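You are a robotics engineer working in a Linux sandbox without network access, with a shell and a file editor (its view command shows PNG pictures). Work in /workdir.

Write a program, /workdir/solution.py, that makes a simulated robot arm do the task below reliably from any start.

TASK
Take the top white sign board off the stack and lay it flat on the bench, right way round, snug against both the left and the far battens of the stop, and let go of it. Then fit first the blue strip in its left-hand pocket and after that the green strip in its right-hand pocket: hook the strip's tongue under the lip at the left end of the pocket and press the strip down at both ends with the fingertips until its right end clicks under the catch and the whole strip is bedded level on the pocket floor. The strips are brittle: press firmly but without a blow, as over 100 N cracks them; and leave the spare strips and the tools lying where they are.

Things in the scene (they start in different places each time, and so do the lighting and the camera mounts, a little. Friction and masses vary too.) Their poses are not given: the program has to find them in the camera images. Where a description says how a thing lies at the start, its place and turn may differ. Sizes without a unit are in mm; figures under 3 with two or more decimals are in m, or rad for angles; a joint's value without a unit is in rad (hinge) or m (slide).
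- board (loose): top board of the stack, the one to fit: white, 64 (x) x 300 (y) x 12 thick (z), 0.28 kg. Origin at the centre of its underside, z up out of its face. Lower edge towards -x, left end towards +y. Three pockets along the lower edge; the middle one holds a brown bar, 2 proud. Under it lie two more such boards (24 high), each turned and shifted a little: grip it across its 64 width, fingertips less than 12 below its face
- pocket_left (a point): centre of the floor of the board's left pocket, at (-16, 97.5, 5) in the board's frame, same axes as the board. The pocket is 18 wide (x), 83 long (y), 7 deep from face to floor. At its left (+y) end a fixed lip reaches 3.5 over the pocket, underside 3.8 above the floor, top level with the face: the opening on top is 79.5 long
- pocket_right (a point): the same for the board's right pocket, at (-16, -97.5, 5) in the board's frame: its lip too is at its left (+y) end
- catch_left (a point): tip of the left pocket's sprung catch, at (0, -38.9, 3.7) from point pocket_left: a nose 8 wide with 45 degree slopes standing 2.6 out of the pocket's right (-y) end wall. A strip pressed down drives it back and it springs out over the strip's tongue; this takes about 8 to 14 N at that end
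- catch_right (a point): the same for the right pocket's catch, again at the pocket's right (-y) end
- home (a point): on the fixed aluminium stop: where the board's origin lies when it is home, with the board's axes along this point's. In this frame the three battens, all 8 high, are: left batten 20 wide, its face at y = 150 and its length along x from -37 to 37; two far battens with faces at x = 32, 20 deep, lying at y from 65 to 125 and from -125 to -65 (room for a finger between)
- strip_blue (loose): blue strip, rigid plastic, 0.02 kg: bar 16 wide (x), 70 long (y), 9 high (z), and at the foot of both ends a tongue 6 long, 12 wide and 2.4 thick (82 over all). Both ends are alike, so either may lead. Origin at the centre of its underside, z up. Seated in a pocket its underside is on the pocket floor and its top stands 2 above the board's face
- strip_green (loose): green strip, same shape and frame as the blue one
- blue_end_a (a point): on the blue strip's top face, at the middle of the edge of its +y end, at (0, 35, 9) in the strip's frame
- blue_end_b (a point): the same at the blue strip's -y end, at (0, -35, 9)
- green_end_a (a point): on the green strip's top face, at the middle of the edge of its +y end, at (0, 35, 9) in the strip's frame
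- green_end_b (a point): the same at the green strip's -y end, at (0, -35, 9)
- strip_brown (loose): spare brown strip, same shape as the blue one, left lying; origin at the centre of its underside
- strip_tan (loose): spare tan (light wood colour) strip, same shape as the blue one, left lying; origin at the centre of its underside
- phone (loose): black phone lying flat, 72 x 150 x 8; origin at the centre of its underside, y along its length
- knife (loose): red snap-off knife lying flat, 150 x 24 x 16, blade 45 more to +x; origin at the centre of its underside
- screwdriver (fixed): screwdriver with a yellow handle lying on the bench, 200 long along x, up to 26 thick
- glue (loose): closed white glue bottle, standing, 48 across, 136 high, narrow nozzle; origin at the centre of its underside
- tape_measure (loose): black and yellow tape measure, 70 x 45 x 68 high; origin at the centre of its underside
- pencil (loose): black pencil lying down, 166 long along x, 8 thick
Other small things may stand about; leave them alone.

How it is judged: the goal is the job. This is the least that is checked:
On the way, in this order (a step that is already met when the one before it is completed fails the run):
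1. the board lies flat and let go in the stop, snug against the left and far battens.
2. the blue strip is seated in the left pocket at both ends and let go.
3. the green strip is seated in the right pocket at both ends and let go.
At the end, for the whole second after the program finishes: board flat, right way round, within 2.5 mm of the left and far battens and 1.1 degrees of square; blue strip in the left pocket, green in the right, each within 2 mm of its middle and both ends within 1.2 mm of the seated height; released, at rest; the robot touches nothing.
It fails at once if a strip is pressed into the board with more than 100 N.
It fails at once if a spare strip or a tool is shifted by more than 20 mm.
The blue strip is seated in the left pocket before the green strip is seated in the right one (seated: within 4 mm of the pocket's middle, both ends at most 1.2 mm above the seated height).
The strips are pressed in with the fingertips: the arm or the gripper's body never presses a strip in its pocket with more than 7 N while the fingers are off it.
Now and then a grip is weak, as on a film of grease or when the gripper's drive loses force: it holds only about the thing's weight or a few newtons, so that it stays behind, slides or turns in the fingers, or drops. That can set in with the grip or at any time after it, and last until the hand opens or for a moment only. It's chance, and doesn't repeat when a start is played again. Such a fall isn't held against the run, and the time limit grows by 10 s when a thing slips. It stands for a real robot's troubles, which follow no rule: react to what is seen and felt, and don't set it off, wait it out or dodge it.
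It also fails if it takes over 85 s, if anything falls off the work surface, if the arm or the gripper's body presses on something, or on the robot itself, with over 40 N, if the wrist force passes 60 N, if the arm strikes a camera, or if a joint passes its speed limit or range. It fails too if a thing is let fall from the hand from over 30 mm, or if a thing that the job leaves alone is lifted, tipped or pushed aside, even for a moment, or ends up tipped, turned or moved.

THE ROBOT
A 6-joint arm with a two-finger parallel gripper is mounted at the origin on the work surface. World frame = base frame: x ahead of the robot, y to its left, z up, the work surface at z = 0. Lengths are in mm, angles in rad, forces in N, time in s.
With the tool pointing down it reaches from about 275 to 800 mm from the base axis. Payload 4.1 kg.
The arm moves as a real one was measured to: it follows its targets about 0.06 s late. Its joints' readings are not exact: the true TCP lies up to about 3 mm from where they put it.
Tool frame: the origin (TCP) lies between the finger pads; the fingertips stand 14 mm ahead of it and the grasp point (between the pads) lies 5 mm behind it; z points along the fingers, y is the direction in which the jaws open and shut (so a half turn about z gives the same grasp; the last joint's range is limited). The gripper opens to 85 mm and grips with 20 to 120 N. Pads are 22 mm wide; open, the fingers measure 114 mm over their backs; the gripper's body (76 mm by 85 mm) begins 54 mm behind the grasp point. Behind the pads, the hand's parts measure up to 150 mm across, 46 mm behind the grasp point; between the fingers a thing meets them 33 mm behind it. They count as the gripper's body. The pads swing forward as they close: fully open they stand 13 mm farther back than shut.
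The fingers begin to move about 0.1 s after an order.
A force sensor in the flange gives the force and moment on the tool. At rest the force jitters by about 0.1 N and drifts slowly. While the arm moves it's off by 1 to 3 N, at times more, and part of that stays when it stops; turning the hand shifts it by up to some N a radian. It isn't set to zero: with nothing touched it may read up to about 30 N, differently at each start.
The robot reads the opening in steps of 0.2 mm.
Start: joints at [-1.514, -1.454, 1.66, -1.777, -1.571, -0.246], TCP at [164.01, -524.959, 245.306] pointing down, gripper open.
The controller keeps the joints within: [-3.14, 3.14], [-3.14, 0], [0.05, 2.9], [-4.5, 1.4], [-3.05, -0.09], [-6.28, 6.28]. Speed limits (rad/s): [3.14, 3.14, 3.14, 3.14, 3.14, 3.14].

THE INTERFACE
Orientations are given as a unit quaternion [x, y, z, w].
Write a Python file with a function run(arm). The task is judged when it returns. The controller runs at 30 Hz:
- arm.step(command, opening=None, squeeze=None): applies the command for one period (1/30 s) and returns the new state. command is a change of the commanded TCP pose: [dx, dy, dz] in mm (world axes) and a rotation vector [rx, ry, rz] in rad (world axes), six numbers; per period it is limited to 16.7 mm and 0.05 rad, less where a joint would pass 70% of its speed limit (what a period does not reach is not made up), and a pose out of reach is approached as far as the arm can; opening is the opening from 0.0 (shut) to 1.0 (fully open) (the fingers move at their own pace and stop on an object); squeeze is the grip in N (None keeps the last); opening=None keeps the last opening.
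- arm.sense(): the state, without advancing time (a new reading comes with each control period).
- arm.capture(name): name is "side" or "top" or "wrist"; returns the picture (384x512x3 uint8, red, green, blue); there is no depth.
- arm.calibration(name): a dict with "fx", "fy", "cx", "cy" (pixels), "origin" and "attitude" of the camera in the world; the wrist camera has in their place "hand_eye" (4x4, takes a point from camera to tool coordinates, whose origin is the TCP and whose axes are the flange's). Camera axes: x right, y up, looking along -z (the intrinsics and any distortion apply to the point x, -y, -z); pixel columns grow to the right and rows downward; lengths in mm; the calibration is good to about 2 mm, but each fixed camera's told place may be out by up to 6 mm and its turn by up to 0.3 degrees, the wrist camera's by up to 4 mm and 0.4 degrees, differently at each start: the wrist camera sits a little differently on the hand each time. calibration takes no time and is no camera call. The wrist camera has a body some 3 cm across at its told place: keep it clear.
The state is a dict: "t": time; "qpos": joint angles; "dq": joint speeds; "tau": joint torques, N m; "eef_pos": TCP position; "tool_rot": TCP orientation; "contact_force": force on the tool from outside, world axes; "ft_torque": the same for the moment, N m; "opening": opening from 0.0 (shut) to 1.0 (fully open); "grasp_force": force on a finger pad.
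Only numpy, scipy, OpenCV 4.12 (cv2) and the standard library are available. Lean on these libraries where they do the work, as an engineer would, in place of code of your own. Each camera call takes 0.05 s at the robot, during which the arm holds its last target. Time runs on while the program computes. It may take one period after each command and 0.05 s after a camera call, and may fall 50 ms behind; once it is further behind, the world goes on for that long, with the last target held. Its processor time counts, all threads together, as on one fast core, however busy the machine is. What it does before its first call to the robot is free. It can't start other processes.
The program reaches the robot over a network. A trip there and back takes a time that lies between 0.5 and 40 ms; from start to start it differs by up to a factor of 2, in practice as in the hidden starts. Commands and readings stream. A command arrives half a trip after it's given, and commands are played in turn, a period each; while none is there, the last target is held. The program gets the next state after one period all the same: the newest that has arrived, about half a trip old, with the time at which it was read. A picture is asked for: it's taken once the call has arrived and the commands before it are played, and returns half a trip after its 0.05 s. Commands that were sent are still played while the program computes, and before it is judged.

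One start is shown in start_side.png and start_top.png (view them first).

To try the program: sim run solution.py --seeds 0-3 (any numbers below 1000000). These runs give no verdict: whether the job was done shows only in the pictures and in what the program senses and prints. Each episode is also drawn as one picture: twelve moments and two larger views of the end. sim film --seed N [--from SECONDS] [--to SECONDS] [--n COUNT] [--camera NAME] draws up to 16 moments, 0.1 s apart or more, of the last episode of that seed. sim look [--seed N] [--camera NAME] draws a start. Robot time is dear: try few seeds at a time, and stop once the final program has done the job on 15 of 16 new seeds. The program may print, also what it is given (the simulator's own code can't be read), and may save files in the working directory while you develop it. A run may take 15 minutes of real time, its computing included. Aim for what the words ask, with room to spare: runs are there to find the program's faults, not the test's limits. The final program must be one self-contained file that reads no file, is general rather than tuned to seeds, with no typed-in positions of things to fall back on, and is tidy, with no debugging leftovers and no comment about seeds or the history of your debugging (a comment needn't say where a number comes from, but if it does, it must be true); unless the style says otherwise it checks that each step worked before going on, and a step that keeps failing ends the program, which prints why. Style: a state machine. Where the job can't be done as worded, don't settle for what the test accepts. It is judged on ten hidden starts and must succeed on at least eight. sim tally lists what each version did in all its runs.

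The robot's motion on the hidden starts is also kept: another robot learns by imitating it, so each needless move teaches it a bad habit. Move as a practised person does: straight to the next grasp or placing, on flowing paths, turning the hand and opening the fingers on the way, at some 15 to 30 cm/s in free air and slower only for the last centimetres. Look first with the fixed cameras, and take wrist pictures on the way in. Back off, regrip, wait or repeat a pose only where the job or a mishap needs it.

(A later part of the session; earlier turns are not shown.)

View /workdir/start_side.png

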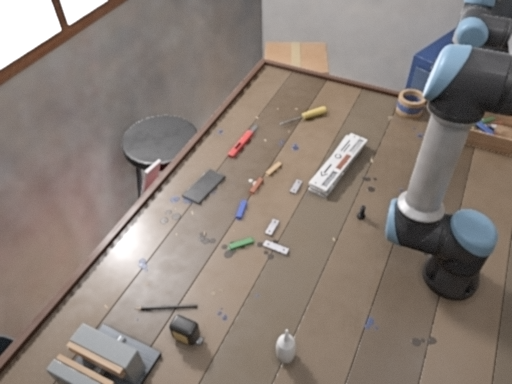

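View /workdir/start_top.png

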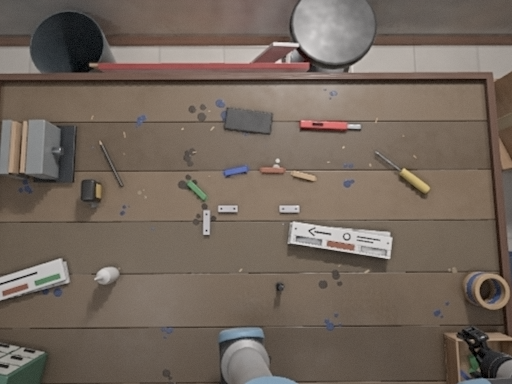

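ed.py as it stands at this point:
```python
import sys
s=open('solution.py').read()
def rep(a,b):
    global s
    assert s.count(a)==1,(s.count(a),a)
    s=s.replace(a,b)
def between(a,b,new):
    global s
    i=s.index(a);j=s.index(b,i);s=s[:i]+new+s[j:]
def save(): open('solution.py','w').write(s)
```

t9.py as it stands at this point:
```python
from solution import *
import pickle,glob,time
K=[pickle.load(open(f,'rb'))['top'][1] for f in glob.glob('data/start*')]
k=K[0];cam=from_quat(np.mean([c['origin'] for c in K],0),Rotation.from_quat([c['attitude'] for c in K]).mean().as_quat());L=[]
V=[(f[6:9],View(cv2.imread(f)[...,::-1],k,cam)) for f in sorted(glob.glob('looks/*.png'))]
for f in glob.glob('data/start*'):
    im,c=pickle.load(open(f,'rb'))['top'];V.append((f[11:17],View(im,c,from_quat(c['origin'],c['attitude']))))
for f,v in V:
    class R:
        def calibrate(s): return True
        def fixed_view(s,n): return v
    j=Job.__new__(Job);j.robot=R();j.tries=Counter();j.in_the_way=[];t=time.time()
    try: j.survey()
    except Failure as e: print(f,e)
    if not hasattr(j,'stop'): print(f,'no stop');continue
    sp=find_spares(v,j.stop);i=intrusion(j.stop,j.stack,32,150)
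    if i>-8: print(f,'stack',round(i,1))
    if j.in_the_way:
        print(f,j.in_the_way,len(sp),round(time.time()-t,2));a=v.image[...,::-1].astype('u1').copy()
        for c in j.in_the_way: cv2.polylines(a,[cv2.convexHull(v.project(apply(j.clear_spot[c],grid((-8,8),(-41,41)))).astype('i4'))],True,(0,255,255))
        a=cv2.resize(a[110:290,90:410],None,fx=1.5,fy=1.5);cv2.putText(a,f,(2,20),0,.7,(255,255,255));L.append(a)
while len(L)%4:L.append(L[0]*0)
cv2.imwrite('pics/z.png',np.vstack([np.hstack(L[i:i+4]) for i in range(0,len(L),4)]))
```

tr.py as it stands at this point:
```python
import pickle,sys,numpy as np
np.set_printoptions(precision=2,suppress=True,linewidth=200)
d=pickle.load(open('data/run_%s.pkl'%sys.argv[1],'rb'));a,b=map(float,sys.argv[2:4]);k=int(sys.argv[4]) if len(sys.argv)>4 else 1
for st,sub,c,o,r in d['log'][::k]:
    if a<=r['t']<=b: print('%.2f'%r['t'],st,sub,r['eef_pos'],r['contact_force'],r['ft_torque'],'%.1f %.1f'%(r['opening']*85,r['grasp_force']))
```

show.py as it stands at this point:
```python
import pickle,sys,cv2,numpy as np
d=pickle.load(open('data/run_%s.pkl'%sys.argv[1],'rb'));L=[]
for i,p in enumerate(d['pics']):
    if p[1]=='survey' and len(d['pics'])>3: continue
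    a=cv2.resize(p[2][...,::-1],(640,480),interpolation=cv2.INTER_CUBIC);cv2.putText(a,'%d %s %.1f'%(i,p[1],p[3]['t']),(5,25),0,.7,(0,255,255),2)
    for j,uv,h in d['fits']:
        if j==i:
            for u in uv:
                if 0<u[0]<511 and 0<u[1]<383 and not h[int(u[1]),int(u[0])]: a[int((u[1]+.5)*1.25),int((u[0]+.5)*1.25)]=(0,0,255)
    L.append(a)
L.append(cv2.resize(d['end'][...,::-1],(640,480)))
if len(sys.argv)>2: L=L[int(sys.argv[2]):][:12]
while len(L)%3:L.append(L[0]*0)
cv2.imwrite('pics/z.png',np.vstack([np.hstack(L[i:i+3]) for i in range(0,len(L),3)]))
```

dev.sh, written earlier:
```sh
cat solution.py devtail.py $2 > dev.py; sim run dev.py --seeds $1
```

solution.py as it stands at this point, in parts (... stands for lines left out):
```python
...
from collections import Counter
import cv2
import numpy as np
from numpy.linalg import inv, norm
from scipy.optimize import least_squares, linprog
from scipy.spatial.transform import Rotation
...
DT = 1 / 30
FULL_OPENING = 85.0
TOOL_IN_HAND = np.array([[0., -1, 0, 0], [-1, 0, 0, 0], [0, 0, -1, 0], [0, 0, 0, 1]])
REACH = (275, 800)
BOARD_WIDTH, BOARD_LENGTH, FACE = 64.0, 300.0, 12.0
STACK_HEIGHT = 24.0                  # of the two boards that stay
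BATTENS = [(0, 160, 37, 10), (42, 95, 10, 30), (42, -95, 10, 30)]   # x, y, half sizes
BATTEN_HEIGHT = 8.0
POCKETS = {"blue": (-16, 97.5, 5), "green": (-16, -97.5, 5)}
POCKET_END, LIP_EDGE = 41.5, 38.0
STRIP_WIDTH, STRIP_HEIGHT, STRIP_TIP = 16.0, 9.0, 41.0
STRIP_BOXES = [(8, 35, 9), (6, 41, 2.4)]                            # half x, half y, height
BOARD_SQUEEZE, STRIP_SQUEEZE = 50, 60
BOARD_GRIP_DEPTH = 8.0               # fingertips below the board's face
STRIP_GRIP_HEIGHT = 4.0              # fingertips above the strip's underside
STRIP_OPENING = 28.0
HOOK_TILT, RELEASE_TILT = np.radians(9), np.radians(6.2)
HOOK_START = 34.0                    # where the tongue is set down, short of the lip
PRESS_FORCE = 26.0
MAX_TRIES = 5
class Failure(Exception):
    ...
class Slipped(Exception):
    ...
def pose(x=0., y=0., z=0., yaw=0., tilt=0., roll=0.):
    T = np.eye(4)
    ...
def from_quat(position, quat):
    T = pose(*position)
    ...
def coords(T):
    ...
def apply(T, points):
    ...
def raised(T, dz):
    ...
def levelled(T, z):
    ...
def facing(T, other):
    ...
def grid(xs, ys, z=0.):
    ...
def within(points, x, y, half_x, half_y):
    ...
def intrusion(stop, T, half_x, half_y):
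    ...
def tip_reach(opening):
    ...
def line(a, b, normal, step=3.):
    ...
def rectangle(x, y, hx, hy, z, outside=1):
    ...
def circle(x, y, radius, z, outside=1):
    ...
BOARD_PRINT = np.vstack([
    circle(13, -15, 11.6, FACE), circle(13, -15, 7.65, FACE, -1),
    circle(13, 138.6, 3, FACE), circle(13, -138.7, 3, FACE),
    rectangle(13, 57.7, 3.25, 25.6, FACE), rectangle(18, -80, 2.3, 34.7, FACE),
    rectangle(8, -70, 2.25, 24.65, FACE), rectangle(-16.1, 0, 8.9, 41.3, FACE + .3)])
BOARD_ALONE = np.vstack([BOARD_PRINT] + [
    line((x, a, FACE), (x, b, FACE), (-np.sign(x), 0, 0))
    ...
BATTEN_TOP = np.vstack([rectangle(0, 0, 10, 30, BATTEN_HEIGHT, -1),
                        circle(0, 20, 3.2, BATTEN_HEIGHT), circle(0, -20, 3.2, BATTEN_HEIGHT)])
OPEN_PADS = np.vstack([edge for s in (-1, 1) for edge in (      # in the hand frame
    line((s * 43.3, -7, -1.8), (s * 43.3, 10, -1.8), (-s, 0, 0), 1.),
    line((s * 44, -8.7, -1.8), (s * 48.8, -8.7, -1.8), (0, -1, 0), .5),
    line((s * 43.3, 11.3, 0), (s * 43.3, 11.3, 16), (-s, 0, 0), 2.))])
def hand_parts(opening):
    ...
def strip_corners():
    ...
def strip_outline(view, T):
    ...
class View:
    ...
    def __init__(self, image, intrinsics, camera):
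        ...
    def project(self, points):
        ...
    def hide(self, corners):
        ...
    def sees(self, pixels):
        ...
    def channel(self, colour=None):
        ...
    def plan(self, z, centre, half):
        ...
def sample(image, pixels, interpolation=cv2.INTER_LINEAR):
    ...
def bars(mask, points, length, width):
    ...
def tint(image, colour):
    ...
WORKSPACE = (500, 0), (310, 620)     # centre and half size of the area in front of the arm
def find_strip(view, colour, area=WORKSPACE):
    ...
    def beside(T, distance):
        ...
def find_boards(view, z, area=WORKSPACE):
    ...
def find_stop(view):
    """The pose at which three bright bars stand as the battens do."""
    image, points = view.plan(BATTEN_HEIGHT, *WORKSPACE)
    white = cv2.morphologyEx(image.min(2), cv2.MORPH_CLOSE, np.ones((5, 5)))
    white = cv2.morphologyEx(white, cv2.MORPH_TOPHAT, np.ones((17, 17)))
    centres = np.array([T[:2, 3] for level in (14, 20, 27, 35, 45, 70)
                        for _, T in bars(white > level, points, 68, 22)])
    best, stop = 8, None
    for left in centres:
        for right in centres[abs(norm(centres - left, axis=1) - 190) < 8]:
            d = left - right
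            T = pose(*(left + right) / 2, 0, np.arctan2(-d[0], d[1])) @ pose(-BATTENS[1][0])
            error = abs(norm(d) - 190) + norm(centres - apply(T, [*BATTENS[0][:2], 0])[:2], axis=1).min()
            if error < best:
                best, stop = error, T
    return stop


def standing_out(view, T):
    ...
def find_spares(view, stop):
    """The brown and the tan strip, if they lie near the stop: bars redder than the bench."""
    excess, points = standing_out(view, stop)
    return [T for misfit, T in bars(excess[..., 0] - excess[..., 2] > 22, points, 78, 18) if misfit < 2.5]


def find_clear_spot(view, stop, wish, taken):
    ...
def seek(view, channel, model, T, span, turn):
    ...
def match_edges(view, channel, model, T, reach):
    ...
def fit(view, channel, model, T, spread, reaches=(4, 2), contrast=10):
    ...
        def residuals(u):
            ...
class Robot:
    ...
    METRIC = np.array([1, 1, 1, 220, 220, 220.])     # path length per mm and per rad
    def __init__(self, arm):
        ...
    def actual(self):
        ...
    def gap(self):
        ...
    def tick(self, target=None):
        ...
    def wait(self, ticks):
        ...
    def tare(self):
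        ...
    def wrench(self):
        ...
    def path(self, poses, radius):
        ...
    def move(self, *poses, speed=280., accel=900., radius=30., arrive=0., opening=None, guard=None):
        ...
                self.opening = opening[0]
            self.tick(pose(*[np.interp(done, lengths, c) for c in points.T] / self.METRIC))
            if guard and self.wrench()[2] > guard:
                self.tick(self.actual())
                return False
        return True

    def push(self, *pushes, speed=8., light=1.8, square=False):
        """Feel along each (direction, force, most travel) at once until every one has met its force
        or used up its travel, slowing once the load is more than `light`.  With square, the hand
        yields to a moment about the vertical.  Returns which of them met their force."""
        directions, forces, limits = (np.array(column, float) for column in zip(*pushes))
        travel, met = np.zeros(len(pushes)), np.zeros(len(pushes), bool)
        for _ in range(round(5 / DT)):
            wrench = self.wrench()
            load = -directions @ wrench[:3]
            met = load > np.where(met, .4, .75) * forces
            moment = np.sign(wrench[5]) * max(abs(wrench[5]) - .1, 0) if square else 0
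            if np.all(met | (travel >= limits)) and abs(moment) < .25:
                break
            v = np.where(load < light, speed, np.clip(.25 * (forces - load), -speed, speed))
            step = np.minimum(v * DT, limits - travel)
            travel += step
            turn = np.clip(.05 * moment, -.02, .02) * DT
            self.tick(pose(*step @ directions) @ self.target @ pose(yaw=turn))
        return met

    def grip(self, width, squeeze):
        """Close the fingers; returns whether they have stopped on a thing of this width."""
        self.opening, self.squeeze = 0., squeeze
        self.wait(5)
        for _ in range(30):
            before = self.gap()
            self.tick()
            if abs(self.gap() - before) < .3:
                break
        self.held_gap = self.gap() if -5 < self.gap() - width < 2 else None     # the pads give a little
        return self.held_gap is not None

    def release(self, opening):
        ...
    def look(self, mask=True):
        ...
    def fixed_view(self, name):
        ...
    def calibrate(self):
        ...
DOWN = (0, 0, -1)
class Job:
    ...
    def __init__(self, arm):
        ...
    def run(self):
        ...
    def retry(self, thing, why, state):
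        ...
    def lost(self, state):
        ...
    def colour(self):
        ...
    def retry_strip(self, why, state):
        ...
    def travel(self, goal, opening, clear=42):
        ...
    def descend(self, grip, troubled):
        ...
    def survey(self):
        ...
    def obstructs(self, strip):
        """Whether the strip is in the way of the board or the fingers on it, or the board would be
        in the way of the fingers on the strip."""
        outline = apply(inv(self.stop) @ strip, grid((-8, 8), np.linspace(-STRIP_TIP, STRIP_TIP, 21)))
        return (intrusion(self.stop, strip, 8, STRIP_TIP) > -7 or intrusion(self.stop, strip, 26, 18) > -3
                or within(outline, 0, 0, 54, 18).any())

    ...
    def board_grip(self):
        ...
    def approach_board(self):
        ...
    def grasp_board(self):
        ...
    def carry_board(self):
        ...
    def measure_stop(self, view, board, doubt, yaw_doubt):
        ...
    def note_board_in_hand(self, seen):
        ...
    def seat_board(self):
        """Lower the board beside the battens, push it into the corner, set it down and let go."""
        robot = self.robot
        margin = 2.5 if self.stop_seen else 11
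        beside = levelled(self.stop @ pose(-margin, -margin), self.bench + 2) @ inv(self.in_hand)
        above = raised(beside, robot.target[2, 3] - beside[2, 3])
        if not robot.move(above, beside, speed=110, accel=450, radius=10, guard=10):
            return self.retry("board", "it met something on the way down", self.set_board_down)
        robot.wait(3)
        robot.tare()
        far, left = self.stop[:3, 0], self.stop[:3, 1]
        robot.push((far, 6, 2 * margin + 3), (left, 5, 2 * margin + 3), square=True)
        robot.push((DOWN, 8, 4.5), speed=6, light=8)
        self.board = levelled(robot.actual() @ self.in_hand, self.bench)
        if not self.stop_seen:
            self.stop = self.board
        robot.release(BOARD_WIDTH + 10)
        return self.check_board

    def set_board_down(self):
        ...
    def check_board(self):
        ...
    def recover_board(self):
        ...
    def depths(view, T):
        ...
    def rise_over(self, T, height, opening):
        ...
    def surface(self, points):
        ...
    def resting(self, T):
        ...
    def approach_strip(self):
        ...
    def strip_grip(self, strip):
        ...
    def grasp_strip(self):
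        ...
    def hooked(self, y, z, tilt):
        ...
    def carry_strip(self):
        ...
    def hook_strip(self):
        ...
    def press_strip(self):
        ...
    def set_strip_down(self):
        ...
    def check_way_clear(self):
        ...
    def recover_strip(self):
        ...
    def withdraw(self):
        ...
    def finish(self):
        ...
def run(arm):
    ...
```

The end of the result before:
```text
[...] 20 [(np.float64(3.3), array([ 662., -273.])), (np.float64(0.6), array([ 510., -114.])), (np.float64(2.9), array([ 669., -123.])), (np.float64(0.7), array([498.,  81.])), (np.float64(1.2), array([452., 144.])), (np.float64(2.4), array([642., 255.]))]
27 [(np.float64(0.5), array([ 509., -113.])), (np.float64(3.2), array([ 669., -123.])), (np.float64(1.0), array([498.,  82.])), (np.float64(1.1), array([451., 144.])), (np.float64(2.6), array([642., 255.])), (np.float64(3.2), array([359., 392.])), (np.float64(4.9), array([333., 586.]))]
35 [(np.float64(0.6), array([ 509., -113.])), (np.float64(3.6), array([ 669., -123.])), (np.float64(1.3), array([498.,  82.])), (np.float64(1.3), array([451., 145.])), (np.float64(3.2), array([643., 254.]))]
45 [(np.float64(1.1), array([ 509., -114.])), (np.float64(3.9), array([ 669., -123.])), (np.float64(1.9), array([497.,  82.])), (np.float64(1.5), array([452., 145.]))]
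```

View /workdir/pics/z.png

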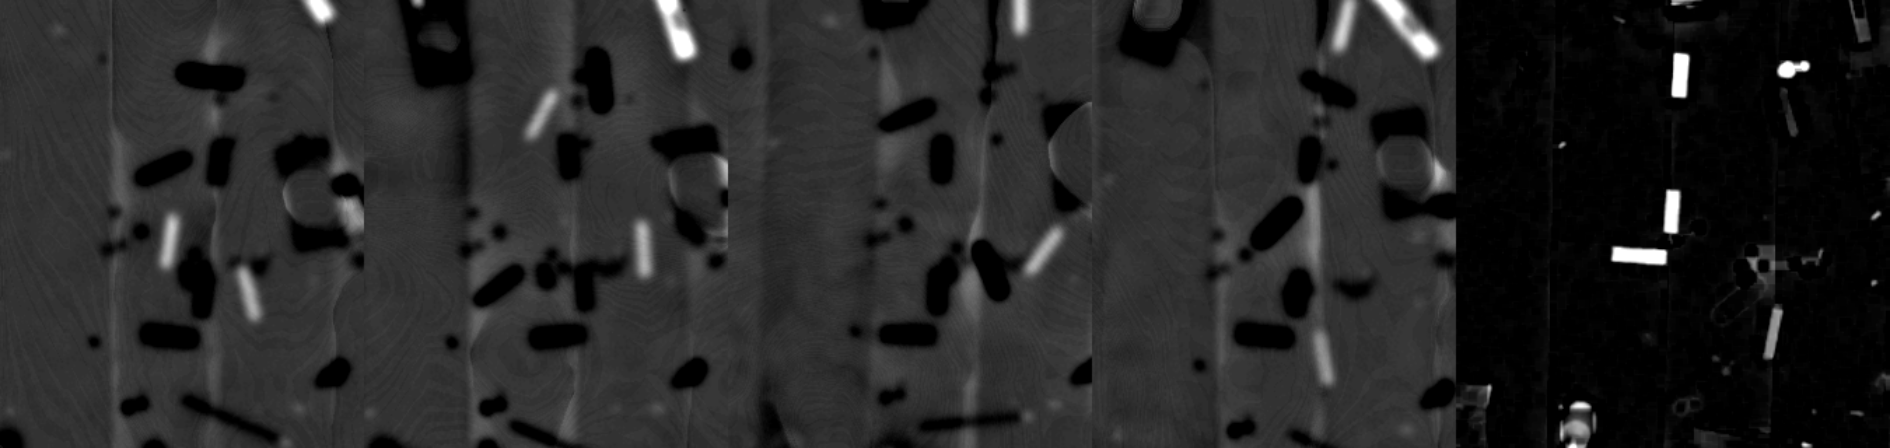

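```bash
cd /workdir; cat > p3.py <<'E'
from ed import *
rep("> 22, points, 78, 18) if misfit < 2.5]","> 13, points, 76, 17) if misfit < 1.6]")
rep("best, stop = 8, None","best, stop = 12, None")
rep("grid((-8, 8), np.linspace(-STRIP_TIP, STRIP_TIP, 21))","grid((-8, 8), range(-35, 36, 5))")
rep("within(outline, 0, 0, 54, 18)","within(outline, 0, 0, 49, 17)")
rep("robot.release(BOARD_WIDTH + 10)","robot.release(BOARD_WIDTH + 8)")
save()
E
python3 p3.py; python3 t9.py | grep -v "\['"; cat > brief.sh <<'E'
grep -v -E "^ +[0-9.]+ (survey|grasp_|approach_board|withdraw)|drawn|printed" | awk '/ fit /{printf " [%s]", $2; next} {printf "\n%s", $0} END{print ""}' | sed 's/  */ /g'
E
(sh dev.sh 105; sh dev.sh 104; sh dev.sh 145; sh dev.sh 173 ) | sh brief.sh
```

```text
110 the stack reaches into the board's place, so the board cannot lie flat there
110 stack 11.9
117 stack 3.2
129 stack -3.2
136 stack -0.5
146 the stack reaches into the board's place, so the board cannot lie flat there
146 stack 28.0
148 stack 6.9
170 a spare strip, which must be left lying, is in the board's place
ec585c a spare strip, which must be left lying, is in the board's place

seed 105: ran (35.89 s, 0.13 s of it while the program computed)
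 peaks (forces smoothed over 0.04 s; joint_speed as a share of its limit): {'wrist_N': 20.87, 'joint_speed': 0.42} [0.94]
 0.1 approach_strip [0.97] [0.95]
 4.7 set_strip_down
 push 0.5s [ True] [ 0. 0. -4.67 -0. ] [-1.72 0.29 11.75 0.04] 
 6.9 check_way_clear [0.99] [0.94]
 10.3 carry_board [0.95] [1.00]
 12.9 seat_board
 push 0.6s [ True True] [ 4.05 3.25 0. -0.11] [-4.46 -4.3 0.92 -0.32] 
 push 0.4s [ True] [-0. 0. -2.4 -0. ] [-7.89 -4.94 6.68 -0.23] 
 14.9 check_board [0.96] [0.97]
 15.0 approach_strip [0.99] [0.99]
 17.4 carry_strip [0.80] [0.97]
 19.5 hook_strip
 push 0.5s [ True] [ 0. 0.32 -2.01 0. ] [-0.42 -0.72 2.34 0.01] tip [ 0.08 33.99 0.06]
 push 1.1s [ True True] [-0. 7.85 1.01 0. ] [-0.27 -6.01 3.95 0.02] tip [ 0.24 41.31 -0.13]
 22.4 press_strip
 push 1.3s [ True] [ 0. 0. -8.5 -0. ] [-5.94 -1.76 19.88 0.06] h -0.23
 push 0.5s [ True] [ 0. 0. -2.3 -0. ] [-4.02 -1.62 11.88 -0.07] h -0.02
 25.5 approach_strip [0.90] [0.90]
 27.2 carry_strip [0.79] [1.00]
 28.3 hook_strip
 push 0.3s [ True] [ 0. 0.28 -1.79 -0. ] [-0.72 -0.68 2.28 -0.02] tip [ 0.06 33.96 0.39]
 push 1.1s [ True True] [ 0. 8.13 1.1 -0. ] [-0.86 -6.11 3.67 -0.02] tip [ 0.2 41.46 0.2 ]
 30.9 press_strip
 push 1.2s [ True] [ 0. 0. -8.47 0. ] [-6.15 1.99 20.09 0.02] h -0.30
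 push 0.5s [ True] [ 0. 0. -2.42 0. ] [-2.95 0.26 12.15 -0.03] h -0.20
 34.5 check_board [0.97] [1.00]
 done: the board is in the stop and both strips are seated
 log 105325
1 run
seed 104: ran (37.83 s, 0.16 s of it while the program computed)
 peaks (forces smoothed over 0.04 s; joint_speed as a share of its limit): {'wrist_N': 20.64, 'joint_speed': 0.33} [0.94]
 0.1 approach_strip [0.97] [0.98]
 4.3 set_strip_down
 push 0.5s [ True] [ 0. 0. -4.67 0. ] [0.06 0.6 3.35 0. ] 
 6.3 check_way_clear [0.99] [0.96]
 9.6 carry_board [0.99] [1.00]
 11.5 seat_board
 push 5.0s [ True False] [4.3 7.83 0. 0. ] [-6.32 -2.5 4.75 -0.03] 
 push 0.1s [ True] [ 0. -0. -0.4 0. ] [-7.91 -0.96 8.08 -0.03] 
 17.6 check_board [0.83] [1.00]
 17.7 approach_strip [0.95] [0.98]
 19.4 carry_strip [0.84] [1.00]
 20.5 hook_strip
 push 0.4s [ True] [-0. 0.38 -2.37 -0. ] [-0.39 0.25 2.45 0. ] tip [ 0. 33.97 -0.01]
 push 1.2s [ True True] [-0. 8.48 1.43 -0. ] [-1.48 -6.09 3.87 -0.01] tip [ 0.16 41.83 -0.14]
 23.3 press_strip
 push 1.3s [ True] [ 0. -0. -9.16 0. ] [-6.18 1.51 19.77 0.03] h -0.80
 push 0.5s [ True] [ 0. 0. -2.48 0. ] [-3.13 -0.53 11.71 -0.03] h -0.64
 26.5 approach_strip [0.95] [0.91]
 28.7 carry_strip [0.84] [0.95]
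 29.9 hook_strip
 push 0.5s [ True] [ 0. 0.41 -2.59 0. ] [-1.11 -0.7 2.34 0.01] tip [ 0.07 33.9 -0.43]
 push 1.2s [ True True] [-0. 8.48 1.32 0. ] [-1.31 -5.94 2.92 0.01] tip [ 0.16 41.88 -0.34]
 32.8 press_strip
 push 1.3s [ True] [ 0. 0. -9.17 -0. ] [-4.39 3.97 20.1 0.03] h -0.84
 push 0.5s [ True] [ 0. 0. -2.45 -0. ] [-2.54 1.16 11.71 -0.04] h -0.71
 36.4 check_board [0.97] [1.00]
 done: the board is in the stop and both strips are seated
 log 5e9e90
1 run
seed 145: ran (32.57 s, 0.11 s of it while the program computed)
 peaks (forces smoothed over 0.04 s; joint_speed as a share of its limit): {'wrist_N': 20.4, 'joint_speed': 0.2} [1.00] [0.90]
 2.7 carry_board [0.92] [1.00]
 5.3 seat_board
 push 5.0s [ True False] [ 4.12 7.4 0. -0. ] [-6.21 -1.67 3.51 -0.07] 
 push 0.1s [ True] [-0. 0. -0.6 -0. ] [-8. -0.64 7.22 -0.06] 
 11.4 check_board [0.95] [1.00]
 11.5 approach_strip [0.91] [0.93]
 13.8 carry_strip [0.84] [0.98]
 15.8 hook_strip
 push 0.5s [ True] [ 0. 0.38 -2.39 0. ] [-0.3 -0.23 2.43 0.01] tip [ 0.08 33.97 -0.29]
 push 0.8s [ True True] [0. 7.94 1.22 0. ] [-0.86 -6.09 4.03 -0.02] tip [ 0.14 41.44 -0.35]
 18.3 press_strip
 push 1.3s [ True] [ 0. 0. -8.62 0. ] [-5.75 -1.22 20.54 0.04] h -0.46
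 push 0.4s [ True] [ 0. 0. -2.33 0. ] [-2.99 -1.92 11.95 -0.04] h -0.27
 21.4 approach_strip [0.98] [0.98]
 23.2 carry_strip [0.84] [1.00]
 25.1 hook_strip
 push 0.5s [ True] [ 0. 0.5 -3.16 0. ] [-0.15 -0.56 2.55 0.01] tip [ 0.08 33.95 -0.8 ]
 push 0.9s [ True True] [-0. 8.6 1.43 0. ] [-0.54 -6.39 3.83 -0.01] tip [ 0.22 42.08 -0.92]
 27.8 press_strip
 push 1.2s [ True] [-0. 0. -8.53 0. ] [-5.09 2.94 19.57 0.02] h -0.54
 push 0.4s [ True] [ 0. 0. -2.34 0. ] [-3.74 -0.79 12.03 -0.04] h -0.44
 31.1 check_board [0.99] [1.00]
 done: the board is in the stop and both strips are seated
 log 06370a
1 run
seed 173: ran (34.48 s, 0.14 s of it while the program computed)
 peaks (forces smoothed over 0.04 s; joint_speed as a share of its limit): {'wrist_N': 19.42, 'joint_speed': 0.42} [1.00]
 0.1 approach_strip [0.94] [0.93]
 3.7 set_strip_down
 push 0.5s [ True] [-0. -0. -4.67 -0. ] [-1.73 -0.3 11.74 0.01] 
 5.6 check_way_clear [1.00] [0.97]
 8.4 carry_board [0.96] [1.00]
 10.4 seat_board
 push 1.1s [ True True] [ 4.39 3.25 0. -0.16] [-4.5 -4.94 0.87 -0.14] 
 push 0.4s [ True] [ 0. 0. -2.2 -0. ] [-10.56 -5.24 10.37 -0.13] 
 12.9 check_board [0.96] [0.98]
 13.0 approach_strip [0.92] [0.93]
 14.6 carry_strip [0.84] [0.98]
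 15.8 hook_strip
 push 0.5s [ True] [ 0. 0.38 -2.39 0. ] [ 0.22 -0.42 2.4 -0.01] tip [ 0.12 33.97 -0.24]
 push 1.2s [ True True] [-0. 7.88 1.38 0. ] [-0.29 -6.1 3.5 -0. ] tip [ 0.24 41.34 -0.11]
 18.7 press_strip
 push 1.3s [ True] [ 0. 0. -8.98 -0. ] [-4.02 -0.65 19.5 0.07] h -0.61
 push 0.5s [ True] [ 0. 0. -2.39 -0. ] [-2.96 -1.47 12.11 -0.03] h -0.40
 21.9 approach_strip [0.97] [0.97]
 24.8 carry_strip [0.88] [1.00]
 26.7 hook_strip
 push 0.5s [ True] [ 0. 0.47 -2.97 -0. ] [-0.51 -0.62 2.81 0.02] tip [ 0.08 33.96 -0.79]
 push 1.0s [ True True] [-0. 8.67 1.13 -0. ] [-0.67 -6.23 3.9 -0.01] tip [ 0.24 42.05 -0.98]
 29.5 press_strip
 push 1.3s [ True] [ 0. 0. -8.97 0. ] [-3.06 2.44 20.47 0.01] h -0.69
 push 0.5s [ True] [-0. 0. -2.38 0. ] [-2.26 0.91 11.79 -0.05] h -0.55
 33.1 check_board [1.00] [1.00]
 done: the board is in the stop and both strips are seated
 log aec157
1 run
```

```bash
cd /workdir; python3 tr.py 5e9e90 9.3 17.8 5; echo; python3 tr.py 06370a 2.5 11.5 6; python3 show.py 5e9e90
```

View /workdir/pics/z.png

```text
9.32 grasp_board  [ 471.1  -359.08   36.76] [ 0.74 -3.94  4.06] [0.05 0.05 0.03] 84.9 0.0
9.48 grasp_board  [ 471.18 -359.2    37.01] [ 0.54 -4.11  3.88] [0.06 0.05 0.04] 64.9 0.0
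9.65 carry_board  [ 471.03 -359.01   38.33] [ 0.83 -3.9  -1.86] [0.07 0.08 0.04] 62.0 55.2
9.82 carry_board  [ 473.08 -352.05   49.62] [ 0.67 -6.36  1.06] [-0.33  0.07  0.04] 62.0 55.3
9.98 carry_board  [ 481.76 -317.49   49.1 ] [ 0.23 -4.47 -0.1 ] [0.05 0.05 0.05] 62.0 55.3
10.15 carry_board  [ 491.86 -278.61   48.56] [ 0.12 -4.35  0.73] [0.05 0.06 0.04] 62.0 55.3
10.32 carry_board  [ 501.88 -239.93   47.99] [ 0.31 -4.62  0.21] [0.05 0.05 0.05] 62.0 55.3
10.48 carry_board  [ 511.9  -201.24   47.45] [ 0.62 -4.03  0.32] [0.05 0.05 0.05] 62.0 55.3
10.65 carry_board  [ 521.95 -162.58   46.93] [ 1.17 -3.97 -0.76] [0.05 0.05 0.05] 62.0 55.3
10.82 carry_board  [ 531.94 -123.9    46.36] [ 0.57 -4.16 -0.06] [0.04 0.04 0.03] 62.0 55.3
10.98 carry_board  [541.93 -85.2   45.79] [ 1.24 -3.98  0.05] [0.05 0.05 0.03] 62.0 55.3
11.15 carry_board  [551.92 -46.76  45.26] [ 1.06 -4.02 -0.06] [0.18 0.01 0.04] 62.0 55.3
11.32 carry_board  [559.09 -18.87  44.85] [ 0.56 -3.35 -0.83] [ 0.24 -0.01  0.04] 62.0 55.3
11.48 carry_board  [561.44  -9.8   44.7 ] [ 0.43 -3.3  -0.23] [0.14 0.02 0.04] 62.0 55.3
11.71 seat_board  [563.82  -7.17  44.69] [-0.7  -4.47 -0.27] [-0.05  0.13  0.04] 62.0 55.3
11.88 seat_board  [573.59   4.2   44.27] [ 0.24 -3.03  1.26] [0.09 0.02 0.04] 62.0 55.3
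12.04 seat_board  [578.32  10.    30.01] [ 0.32 -3.85 -0.04] [0.08 0.02 0.03] 62.0 55.3
12.21 seat_board  [578.03   9.86  17.26] [ 0.36 -4.26 -1.19] [0.04 0.04 0.04] 62.0 55.3
12.38 seat_board push [578.14   9.85  15.65] [ 0.42 -4.56  0.23] [0.02 0.07 0.04] 62.0 55.3
12.54 seat_board push [579.42  10.9   15.77] [ 0.57 -3.79  0.11] [0.05 0.04 0.03] 62.0 55.3
12.71 seat_board push [580.81  11.97  15.75] [-0.7  -7.18  0.01] [-0.9   0.31  0.05] 62.0 55.3
12.88 seat_board push [582.13  12.26  15.75] [-0.78 -5.98  0.2 ] [-0.45  0.42 -0.05] 62.0 55.1
13.04 seat_board push [582.41  12.63  15.48] [-5.67 -5.72  1.51] [-0.4   1.62 -0.  ] 61.8 54.7
13.21 seat_board push [582.42  12.78  15.52] [-5.25 -5.5   1.34] [-0.42  1.57  0.02] 61.8 54.7
13.38 seat_board push [582.46  13.32  15.52] [-5.56 -5.6   1.18] [-0.44  1.56 -0.01] 61.8 54.7
13.54 seat_board push [582.47  13.72  15.51] [-5.27 -6.27  1.19] [-0.57  1.55 -0.01] 61.8 54.7
13.71 seat_board push [582.52  14.09  15.53] [-5.37 -5.69  1.39] [-0.41  1.49  0.01] 61.8 54.7
13.88 seat_board push [582.55  14.18  15.54] [-5.41 -6.14  1.19] [-0.55  1.49 -0.  ] 61.8 54.7
14.04 seat_board push [582.58  14.53  15.58] [-5.3  -5.66  2.04] [-0.46  1.54  0.01] 61.8 54.6
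14.21 seat_board push [582.58  14.92  15.55] [-5.66 -6.45  2.43] [-0.55  1.58  0.  ] 61.8 54.6
14.38 seat_board push [582.62  15.29  15.57] [-5.34 -6.23  2.43] [-0.51  1.51  0.02] 61.8 54.6
14.54 seat_board push [582.62  15.35  15.57] [-5.13 -6.64  2.28] [-0.62  1.5   0.02] 61.8 54.6
14.71 seat_board push [582.63  15.48  15.6 ] [-5.68 -6.42  2.62] [-0.54  1.54  0.03] 61.8 54.5
14.88 seat_board push [582.66  15.57  15.63] [-5.59 -5.96  3.24] [-0.42  1.62  0.02] 61.8 54.4
15.04 seat_board push [582.66  15.68  15.66] [-5.53 -6.85  3.23] [-0.57  1.61  0.01] 61.8 54.3
15.21 seat_board push [582.66  15.78  15.66] [-5.45 -6.64  3.67] [-0.49  1.62  0.02] 61.8 54.3
15.38 seat_board push [582.65  15.84  15.67] [-5.66 -6.61  3.69] [-0.58  1.63  0.01] 61.8 54.2
15.54 seat_board push [582.68  15.98  15.72] [-5.55 -6.46  4.16] [-0.5   1.64  0.01] 61.8 54.2
15.71 seat_board push [582.67  16.02  15.71] [-5.52 -6.17  4.33] [-0.47  1.65 -0.  ] 61.8 54.2
15.88 seat_board push [582.68  16.15  15.72] [-5.58 -6.52  4.37] [-0.55  1.62  0.02] 61.8 54.1
16.04 seat_board push [582.68  16.23  15.73] [-5.4  -6.23  4.48] [-0.49  1.59  0.  ] 61.8 54.1
16.21 seat_board push [582.69  16.37  15.74] [-5.56 -6.33  4.76] [-0.55  1.57  0.  ] 61.8 54.1
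16.38 seat_board push [582.7   16.44  15.76] [-5.71 -5.79  4.89] [-0.43  1.56 -0.  ] 61.8 54.1
16.54 seat_board push [582.7   16.54  15.75] [-5.33 -6.28  4.59] [-0.49  1.53  0.02] 61.8 54.1
16.71 seat_board push [582.69  16.66  15.75] [-5.69 -6.95  4.37] [-0.54  1.53  0.03] 61.8 54.1
16.88 seat_board push [582.72  16.76  15.79] [-5.28 -6.76  4.32] [-0.56  1.52  0.03] 61.8 54.0
17.04 seat_board push [582.73  16.84  15.78] [-5.09 -7.14  4.48] [-0.62  1.53  0.02] 61.8 54.0
17.21 seat_board push [582.75  16.97  15.79] [-5.39 -6.59  4.64] [-0.51  1.55  0.01] 61.8 54.0
17.38 seat_board push [582.75  17.01  15.78] [-5.43 -6.13  5.  ] [-0.51  1.64  0.02] 61.8 54.0
17.54 seat_board  [582.76  17.25  15.49] [-0.73 -3.99  1.55] [0.1  0.25 0.03] 64.0 0.0
17.77 approach_strip  [583.04  17.32  17.36] [ 0.66 -3.5   1.7 ] [0.03 0.03 0.04] 72.0 0.0

2.52 grasp_board  [ 421.16 -391.05   36.06] [ 0.19 -8.35 -5.11] [ 0.09  0.1  -0.16] 78.5 0.0
2.73 carry_board  [ 421.37 -391.34   36.64] [ 0.84 -9.43 -1.93] [-0.13 -0.02 -0.15] 62.0 55.3
2.92 carry_board  [ 421.58 -387.85   47.42] [ -0.02 -11.68  -6.65] [-0.32  0.19 -0.16] 62.0 55.1
3.12 carry_board  [ 428.35 -348.85   48.48] [ 0.48 -8.85 -8.75] [ 0.11  0.09 -0.16] 62.0 55.1
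3.33 carry_board  [ 436.56 -301.68   48.06] [ 0.35 -8.86 -8.31] [ 0.1   0.09 -0.14] 62.0 55.1
3.52 carry_board  [ 444.73 -254.66   47.59] [ 0.75 -7.6  -7.89] [ 0.11  0.1  -0.14] 62.4 44.2
3.73 carry_board  [ 452.88 -207.64   47.14] [ 0.16 -9.01 -7.59] [ 0.11  0.11 -0.14] 62.4 44.2
3.92 carry_board  [ 461.03 -160.61   46.67] [ 0.75 -8.24 -8.26] [ 0.11  0.1  -0.14] 62.4 44.2
4.12 carry_board  [ 469.2  -113.62   46.21] [ 1.93 -8.26 -7.44] [ 0.11  0.09 -0.13] 62.4 44.2
4.33 carry_board  [477.33 -66.59  45.74] [ 0.99 -8.65 -8.28] [ 0.11  0.1  -0.14] 62.4 44.2
4.53 carry_board  [485.47 -19.57  45.26] [ 0.42 -8.58 -8.37] [ 0.12  0.1  -0.12] 62.4 44.2
4.72 carry_board  [493.63  27.43  44.77] [ 1.4  -9.16 -8.26] [ 0.12  0.11 -0.14] 62.4 44.2
4.92 carry_board  [501.72  74.16  44.31] [ 1.88 -8.78 -7.69] [ 0.26  0.07 -0.14] 62.4 44.2
5.12 carry_board  [507.03 104.99  44.05] [ 1.14 -7.5  -8.01] [ 0.31  0.06 -0.14] 62.4 44.2
5.38 seat_board  [508.07 110.5   43.91] [-0.1  -9.51 -7.59] [ 0.02  0.13 -0.14] 62.4 44.2
5.58 seat_board  [513.34 120.5   43.9 ] [ 0.41 -9.49 -7.75] [ 0.05  0.14 -0.15] 62.4 44.2
5.78 seat_board  [519.69 132.64  32.15] [ 1.25 -8.63 -7.93] [ 0.17  0.07 -0.13] 62.4 44.2
5.98 seat_board  [519.43 132.51  15.93] [ 1.22 -8.43 -8.1 ] [ 0.11  0.08 -0.13] 62.4 44.2
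6.18 seat_board push [519.67 132.61  14.4 ] [ 1.49 -8.96 -7.81] [ 0.1   0.12 -0.13] 62.4 44.2
6.38 seat_board push [521.35 134.1   14.49] [ 1.04 -8.73 -7.39] [ 0.12  0.08 -0.13] 62.4 44.2
6.58 seat_board push [522.97 135.45  14.43] [  0.14 -10.62  -7.5 ] [-0.39  0.27 -0.17] 62.4 43.1
6.78 seat_board push [523.38 136.    14.23] [ -3.71 -10.36  -6.78] [-0.35  1.22 -0.18] 62.4 41.8
6.98 seat_board push [523.42 136.88  14.22] [ -4.02 -10.68  -5.79] [-0.29  1.32 -0.18] 62.4 40.4
7.18 seat_board push [523.46 137.    14.25] [ -4.3  -10.62  -5.78] [-0.34  1.36 -0.19] 62.4 40.3
7.38 seat_board push [523.45 137.13  14.24] [ -4.2  -10.58  -5.73] [-0.39  1.42 -0.18] 62.2 43.6
7.58 seat_board push [523.47 137.24  14.23] [ -4.2  -10.42  -5.89] [-0.35  1.41 -0.19] 62.2 44.2
7.78 seat_board push [523.49 137.41  14.23] [ -4.19 -10.48  -5.83] [-0.31  1.42 -0.18] 62.2 44.2
7.98 seat_board push [523.5  137.5   14.22] [ -3.94 -10.29  -5.82] [-0.28  1.43 -0.17] 62.2 44.2
8.18 seat_board push [523.51 137.63  14.22] [ -4.27 -10.45  -6.06] [-0.3   1.5  -0.18] 62.2 44.2
8.38 seat_board push [523.52 137.78  14.25] [ -4.69 -10.15  -5.55] [-0.24  1.62 -0.18] 62.2 44.2
8.58 seat_board push [523.54 137.92  14.28] [ -5.04 -10.7   -5.04] [-0.32  1.64 -0.18] 62.2 44.2
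8.78 seat_board push [523.53 138.03  14.29] [ -4.68 -10.56  -4.93] [-0.27  1.61 -0.18] 62.2 44.2
8.98 seat_board push [523.53 138.17  14.29] [ -4.88 -10.26  -4.92] [-0.28  1.61 -0.19] 62.2 44.2
9.18 seat_board push [523.55 138.31  14.32] [ -4.71 -10.53  -4.86] [-0.32  1.59 -0.17] 62.2 44.2
9.38 seat_board push [523.54 138.45  14.33] [ -4.68 -10.52  -4.69] [-0.25  1.6  -0.19] 62.2 44.2
9.58 seat_board push [523.57 138.56  14.33] [ -4.64 -10.63  -4.6 ] [-0.24  1.61 -0.19] 62.2 44.2
9.78 seat_board push [523.56 138.71  14.32] [ -4.63 -10.8   -4.44] [-0.32  1.64 -0.18] 62.2 44.2
9.98 seat_board push [523.58 138.81  14.33] [ -4.31 -10.44  -4.49] [-0.27  1.65 -0.16] 62.2 44.3
10.18 seat_board push [523.58 138.96  14.32] [ -4.41 -10.59  -4.58] [-0.34  1.66 -0.19] 62.2 44.3
10.38 seat_board push [523.61 139.07  14.34] [ -4.55 -10.61  -4.6 ] [-0.31  1.65 -0.18] 62.2 44.3
10.58 seat_board push [523.63 139.17  14.34] [ -4.66 -10.62  -4.63] [-0.3   1.65 -0.18] 62.2 44.2
10.78 seat_board push [523.62 139.31  14.33] [ -4.46 -10.72  -4.42] [-0.33  1.64 -0.18] 62.2 44.2
10.98 seat_board push [523.64 139.44  14.35] [ -4.46 -10.56  -4.6 ] [-0.32  1.65 -0.17] 62.2 44.2
11.18 seat_board push [523.64 139.59  14.26] [-5.86 -9.61 -2.16] [-0.07  2.02 -0.19] 62.2 44.6
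11.38 seat_board  [523.99 139.72  13.95] [ 1.25 -8.15 -5.57] [ 0.1   0.08 -0.12] 69.1 0.0
```

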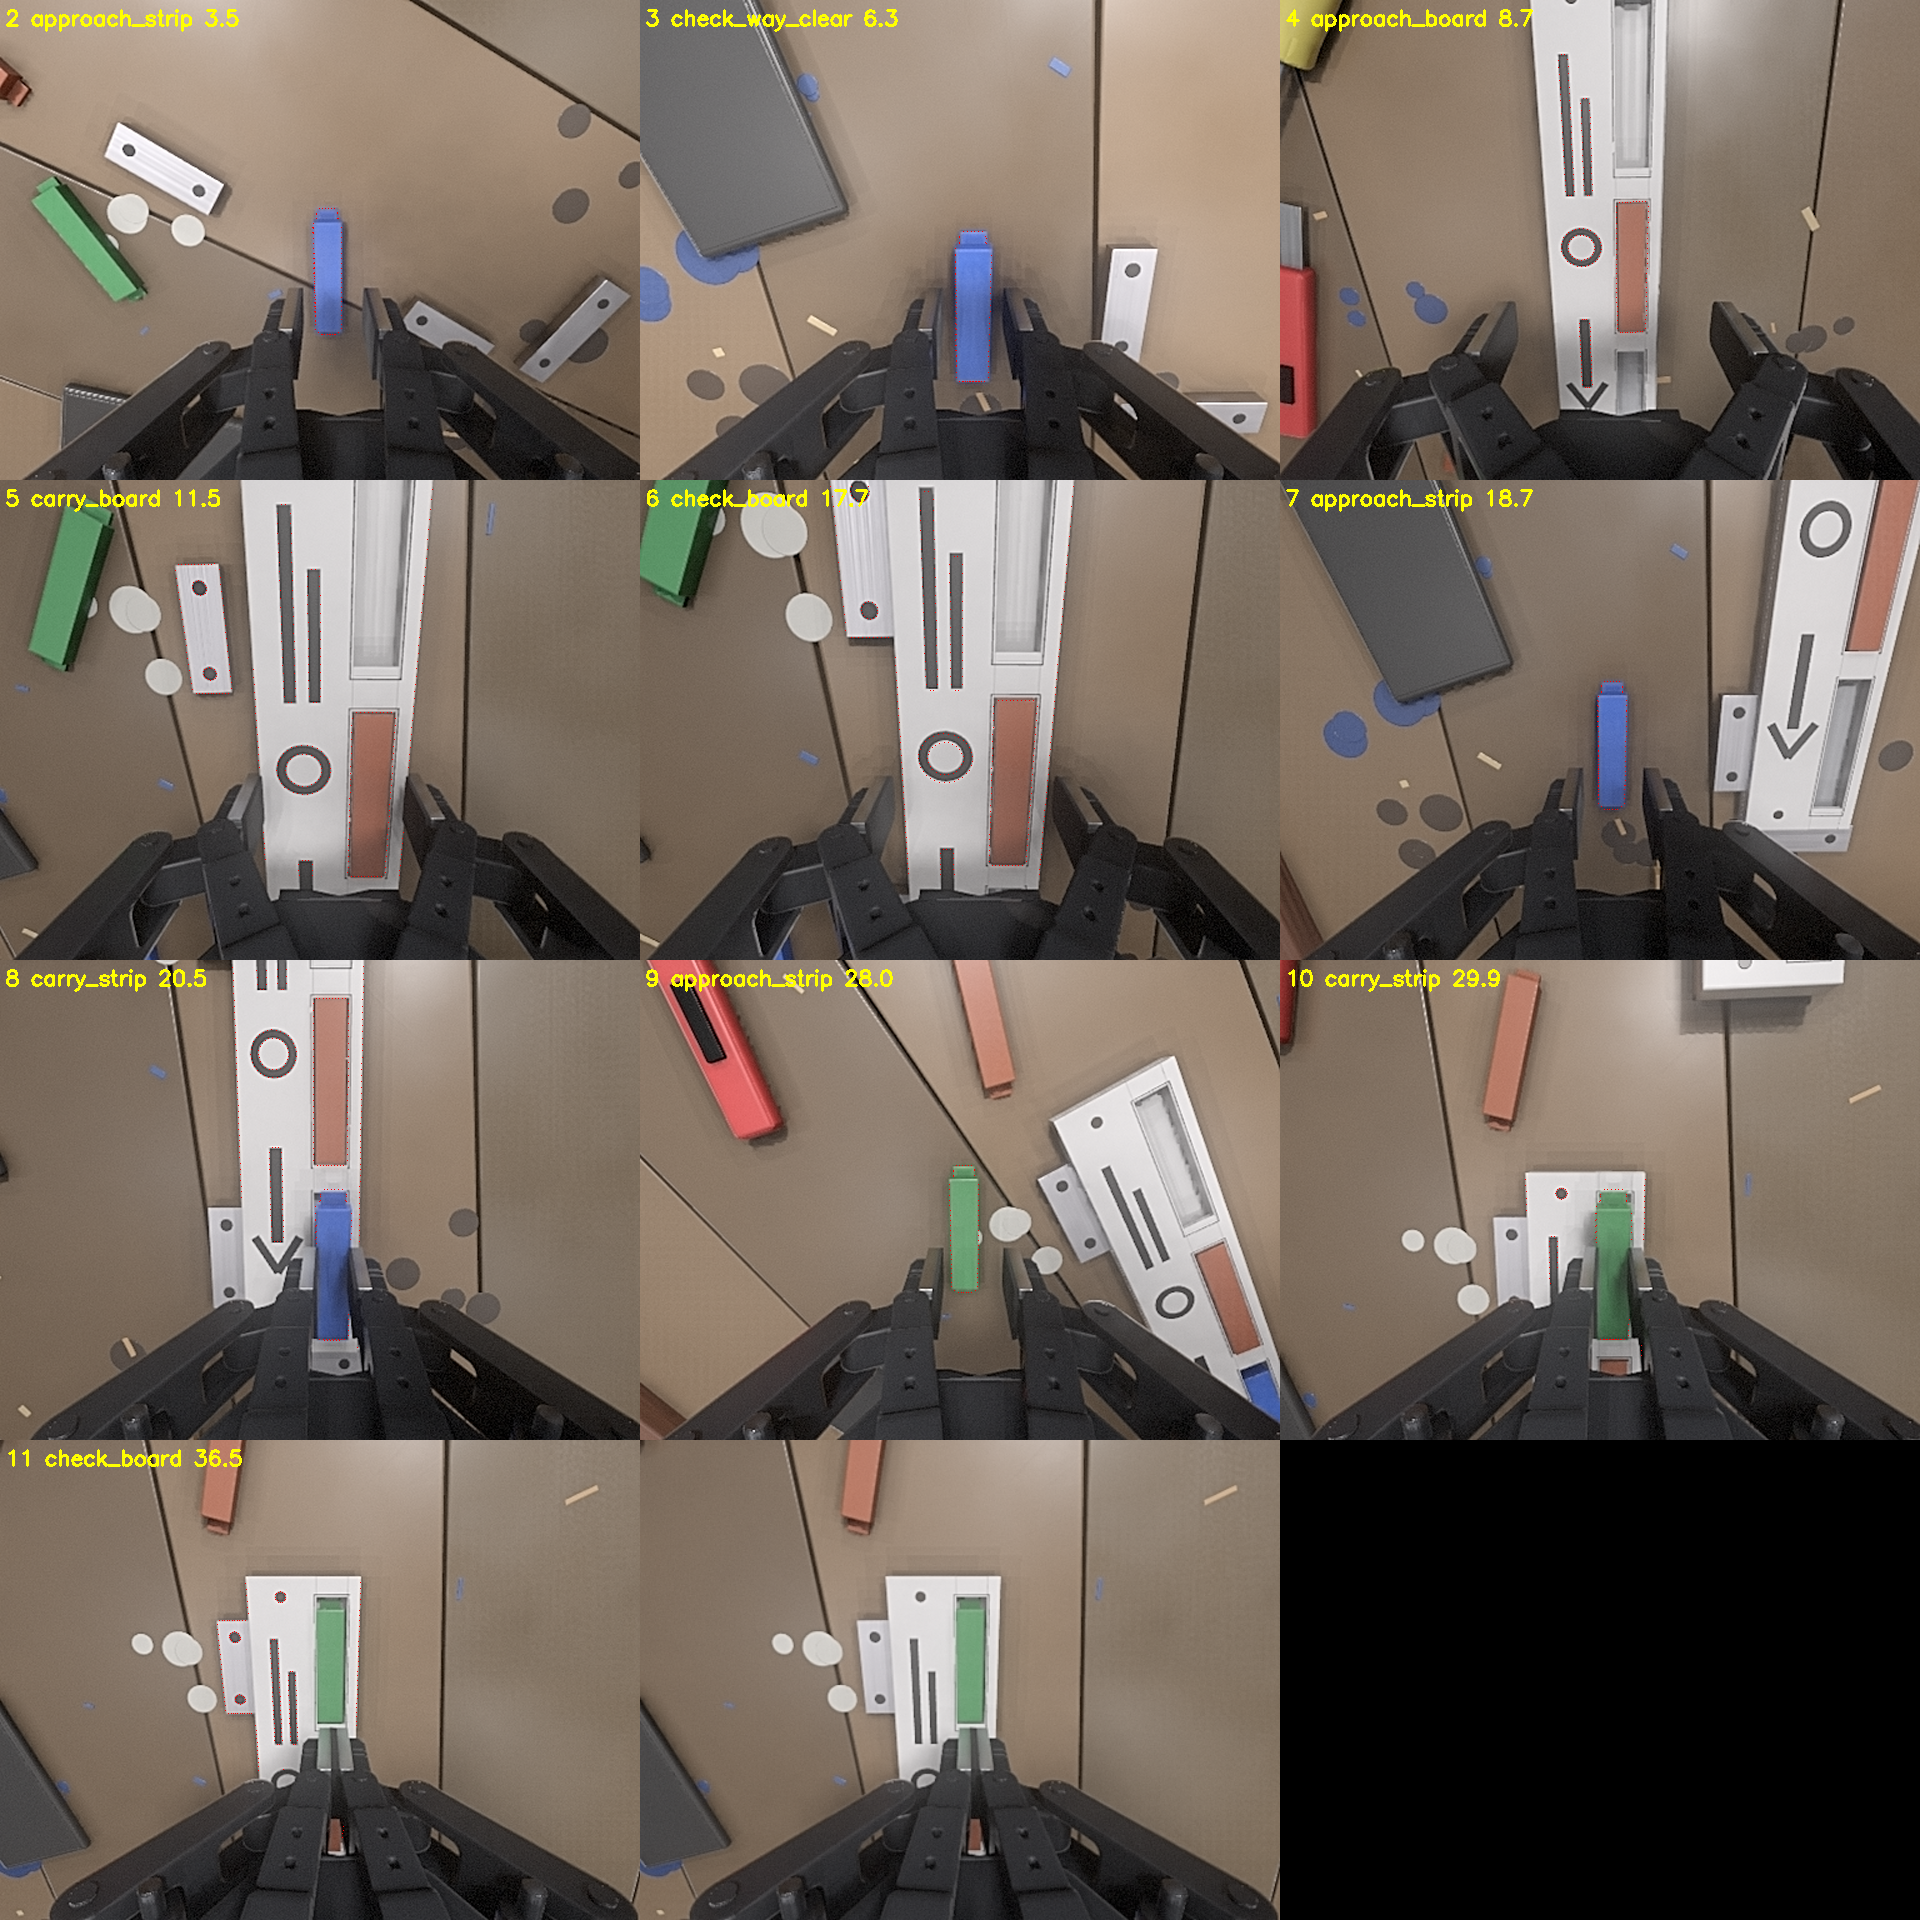

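```bash
cd /workdir; cat > p4.py <<'E'
from ed import *
between("    def push(self","    def grip(self",'''    def push(self, *pushes, speed=8., light=1.8, give=np.inf, square=False):
        """Feel along each (direction, force, most travel) at once, slowing when the load is more
        than `light`, until every one has met its force, used up its travel or moved `give` mm under
        load.  With square, the hand yields to a moment about the vertical.
        Returns which of them met their force."""
        directions, forces, limits = (np.array(column, float) for column in zip(*pushes))
        travel, loaded, met = np.zeros(len(pushes)), np.zeros(len(pushes)), np.zeros(len(pushes), bool)
        for _ in range(round(4 / DT)):
            wrench = self.wrench()
            load = -directions @ wrench[:3]
            met = load > np.where(met, .4, .75) * forces
            moment = np.sign(wrench[5]) * max(abs(wrench[5]) - .1, 0) if square else 0
            if np.all(met | (travel >= limits) | (loaded > give)) and abs(moment) < .25:
                break
            v = np.clip(.25 * (forces - load), np.where(load < .6 * forces, 2, -speed), speed)
            step = np.minimum(np.where(load < light, speed, v) * DT, limits - travel)
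            travel += step
            loaded += step * (load > light / 2)
            turn = np.clip(.05 * moment, -.02, .02) * DT
            self.tick(pose(*step @ directions) @ self.target @ pose(yaw=turn))
        return met

''')
rep("(left, 5, 2 * margin + 3), square=True)","(left, 5, 2 * margin + 3), give=2.5, square=True)")
save()
E
python3 p4.py
cat > mkinj.py <<'E'
import sys
print('_PLAN=',sys.argv[1],'''
def INJECT(s,c,o,q):
    for st,n,k in _PLAN:
        if _S['state']==st and _S['n'][st]==n and k<=_S['k']<k+5:
            if _S['k']==k: print('      INJECT drop at',_S['job'].robot.target[:3,3])
            return c,(72 if 'board' in st else 22)/85,q
    return c,o,q
''')
E
python3 mkinj.py "[('carry_board',1,20),('carry_strip',1,22),('hook_strip',2,50)]" > inj.py; sh dev.sh 5 inj.py | sh brief.sh
python3 mkinj.py "[('carry_board',1,38),('hook_strip',1,8),('carry_strip',3,30)]" > inj.py; sh dev.sh 6 inj.py | sh brief.sh
```

```text

seed 5: ran (30.02 s, 0.45 s of it while the program computed)
 peaks (forces smoothed over 0.04 s; joint_speed as a share of its limit): {'wrist_N': 14.99, 'joint_speed': 0.32} [1.00] [0.95]
 2.9 carry_board
 INJECT drop at [ 427.8 -188.59 47.96]
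 board: slipped out of the fingers
 3.9 recover_board [0.96] [0.96] [0.96] [0.97]
 7.5 carry_board [0.91] [1.00]
 9.1 seat_board
 push 1.0s [ True True] [ 4.27 3.64 0. -0.34] [-4.99 -4.6 0.67 -0.15] 
 push 0.4s [ True] [ 0. 0. -2.4 0. ] [-8.62 -4.03 8.69 -0.16] 
 11.5 check_board [0.95] [0.93]
 11.6 approach_strip [0.91] [0.91]
 14.2 carry_strip
 INJECT drop at [549.24 -92.23 50.44]
 blue strip: slipped out of the fingers
 15.3 recover_strip
 16.1 approach_strip [0.57] [0.58]
 blue strip: the fingers did not close on it
 18.6 recover_strip
 19.6 approach_strip [0.57] [0.51]
 blue strip: the fingers did not close on it
 22.1 recover_strip
 23.1 approach_strip [0.52] [0.51]
 blue strip: the fingers did not close on it
 25.4 recover_strip
 26.1 approach_strip [0.51] [0.55]
 blue strip: the fingers did not close on it
 stopped: gave up on the blue strip after 5 tries: the fingers did not close on it
 log b01232
1 run

seed 6: ran (42.94 s, 0.19 s of it while the program computed)
 peaks (forces smoothed over 0.04 s; joint_speed as a share of its limit): {'wrist_N': 53.96, 'joint_speed': 0.26} [1.00] [0.95]
 3.2 carry_board
 INJECT drop at [523.82 -8.56 45.74]
 board: slipped out of the fingers
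 4.9 recover_board [0.95] [0.95] [0.95] [0.96]
 8.4 carry_board [0.91] [1.00]
 9.4 seat_board
 push 0.5s [ True True] [3.82 2.92 0. 0. ] [-5.09 -5.14 0.69 0.05] 
 push 0.3s [ True] [ 0. 0. -1.8 0. ] [-8.26 -5.81 9.06 0.06] 
 11.2 check_board [0.93] [1.00]
 11.3 approach_strip [0.98] [0.98]
 13.8 carry_strip [0.84] [0.97]
 15.8 hook_strip
 INJECT drop at [520.71 242.64 41.8 ]
 push 0.0s [ True] [ 0. 0.03 -0.2 -0. ] [-5.23 0.22 9.52 -0.23] tip [-0.06 33.99 1.87]
 blue strip: slipped out of the fingers
 16.4 recover_strip
 17.3 approach_strip [0.91] [0.92]
 20.3 carry_strip [0.84] [0.96]
 20.7 hook_strip
 push 0.9s [ True] [ 0. 0.42 -2.68 0. ] [-0.5 -0.54 2.49 -0.01] tip [ 0.09 34. -0.6 ]
 push 1.2s [ True True] [0. 7.99 0.83 0. ] [-0.76 -6.14 4.17 0.02] tip [ 0.3 41.49 -0.96]
 24.0 press_strip
 push 1.3s [ True] [ 0. 0. -8.76 0. ] [-4.96 -1.72 19.54 0.02] h -0.51
 push 0.5s [ True] [-0. 0. -2.45 0. ] [-3.26 -2.25 12.4 -0.01] h -0.35
 27.2 approach_strip [0.97] [0.99]
 29.5 carry_strip
 INJECT drop at [518.15 47.44 50.4 ] [0.87] [0.94]
 30.7 hook_strip
 green strip: slipped out of the fingers
 30.9 recover_strip
 31.8 approach_strip [0.89] [0.89]
 34.8 carry_strip [0.96] [0.98]
 35.3 hook_strip
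 push 0.6s [ True] [ 0. 0.56 -3.56 0. ] [-0.37 -0.35 2.26 -0. ] tip [ 0.07 33.97 -1.22]
 push 1.1s [ True True] [-0. 7.9 0.96 0. ] [-1. -6.29 3.48 0.01] tip [ 0.24 41.29 -1.69]
 38.2 press_strip
 push 1.2s [ True] [ 0. 0. -8.62 -0. ] [-6.51 1.68 19.96 0.03] h -0.61
 push 0.4s [ True] [-0. 0. -2.28 -0. ] [-3.03 -0.47 11.76 -0.03] h -0.49
 41.5 check_board [0.99] [1.00]
 done: the board is in the stop and both strips are seated
 log 3d6df7
1 run
```

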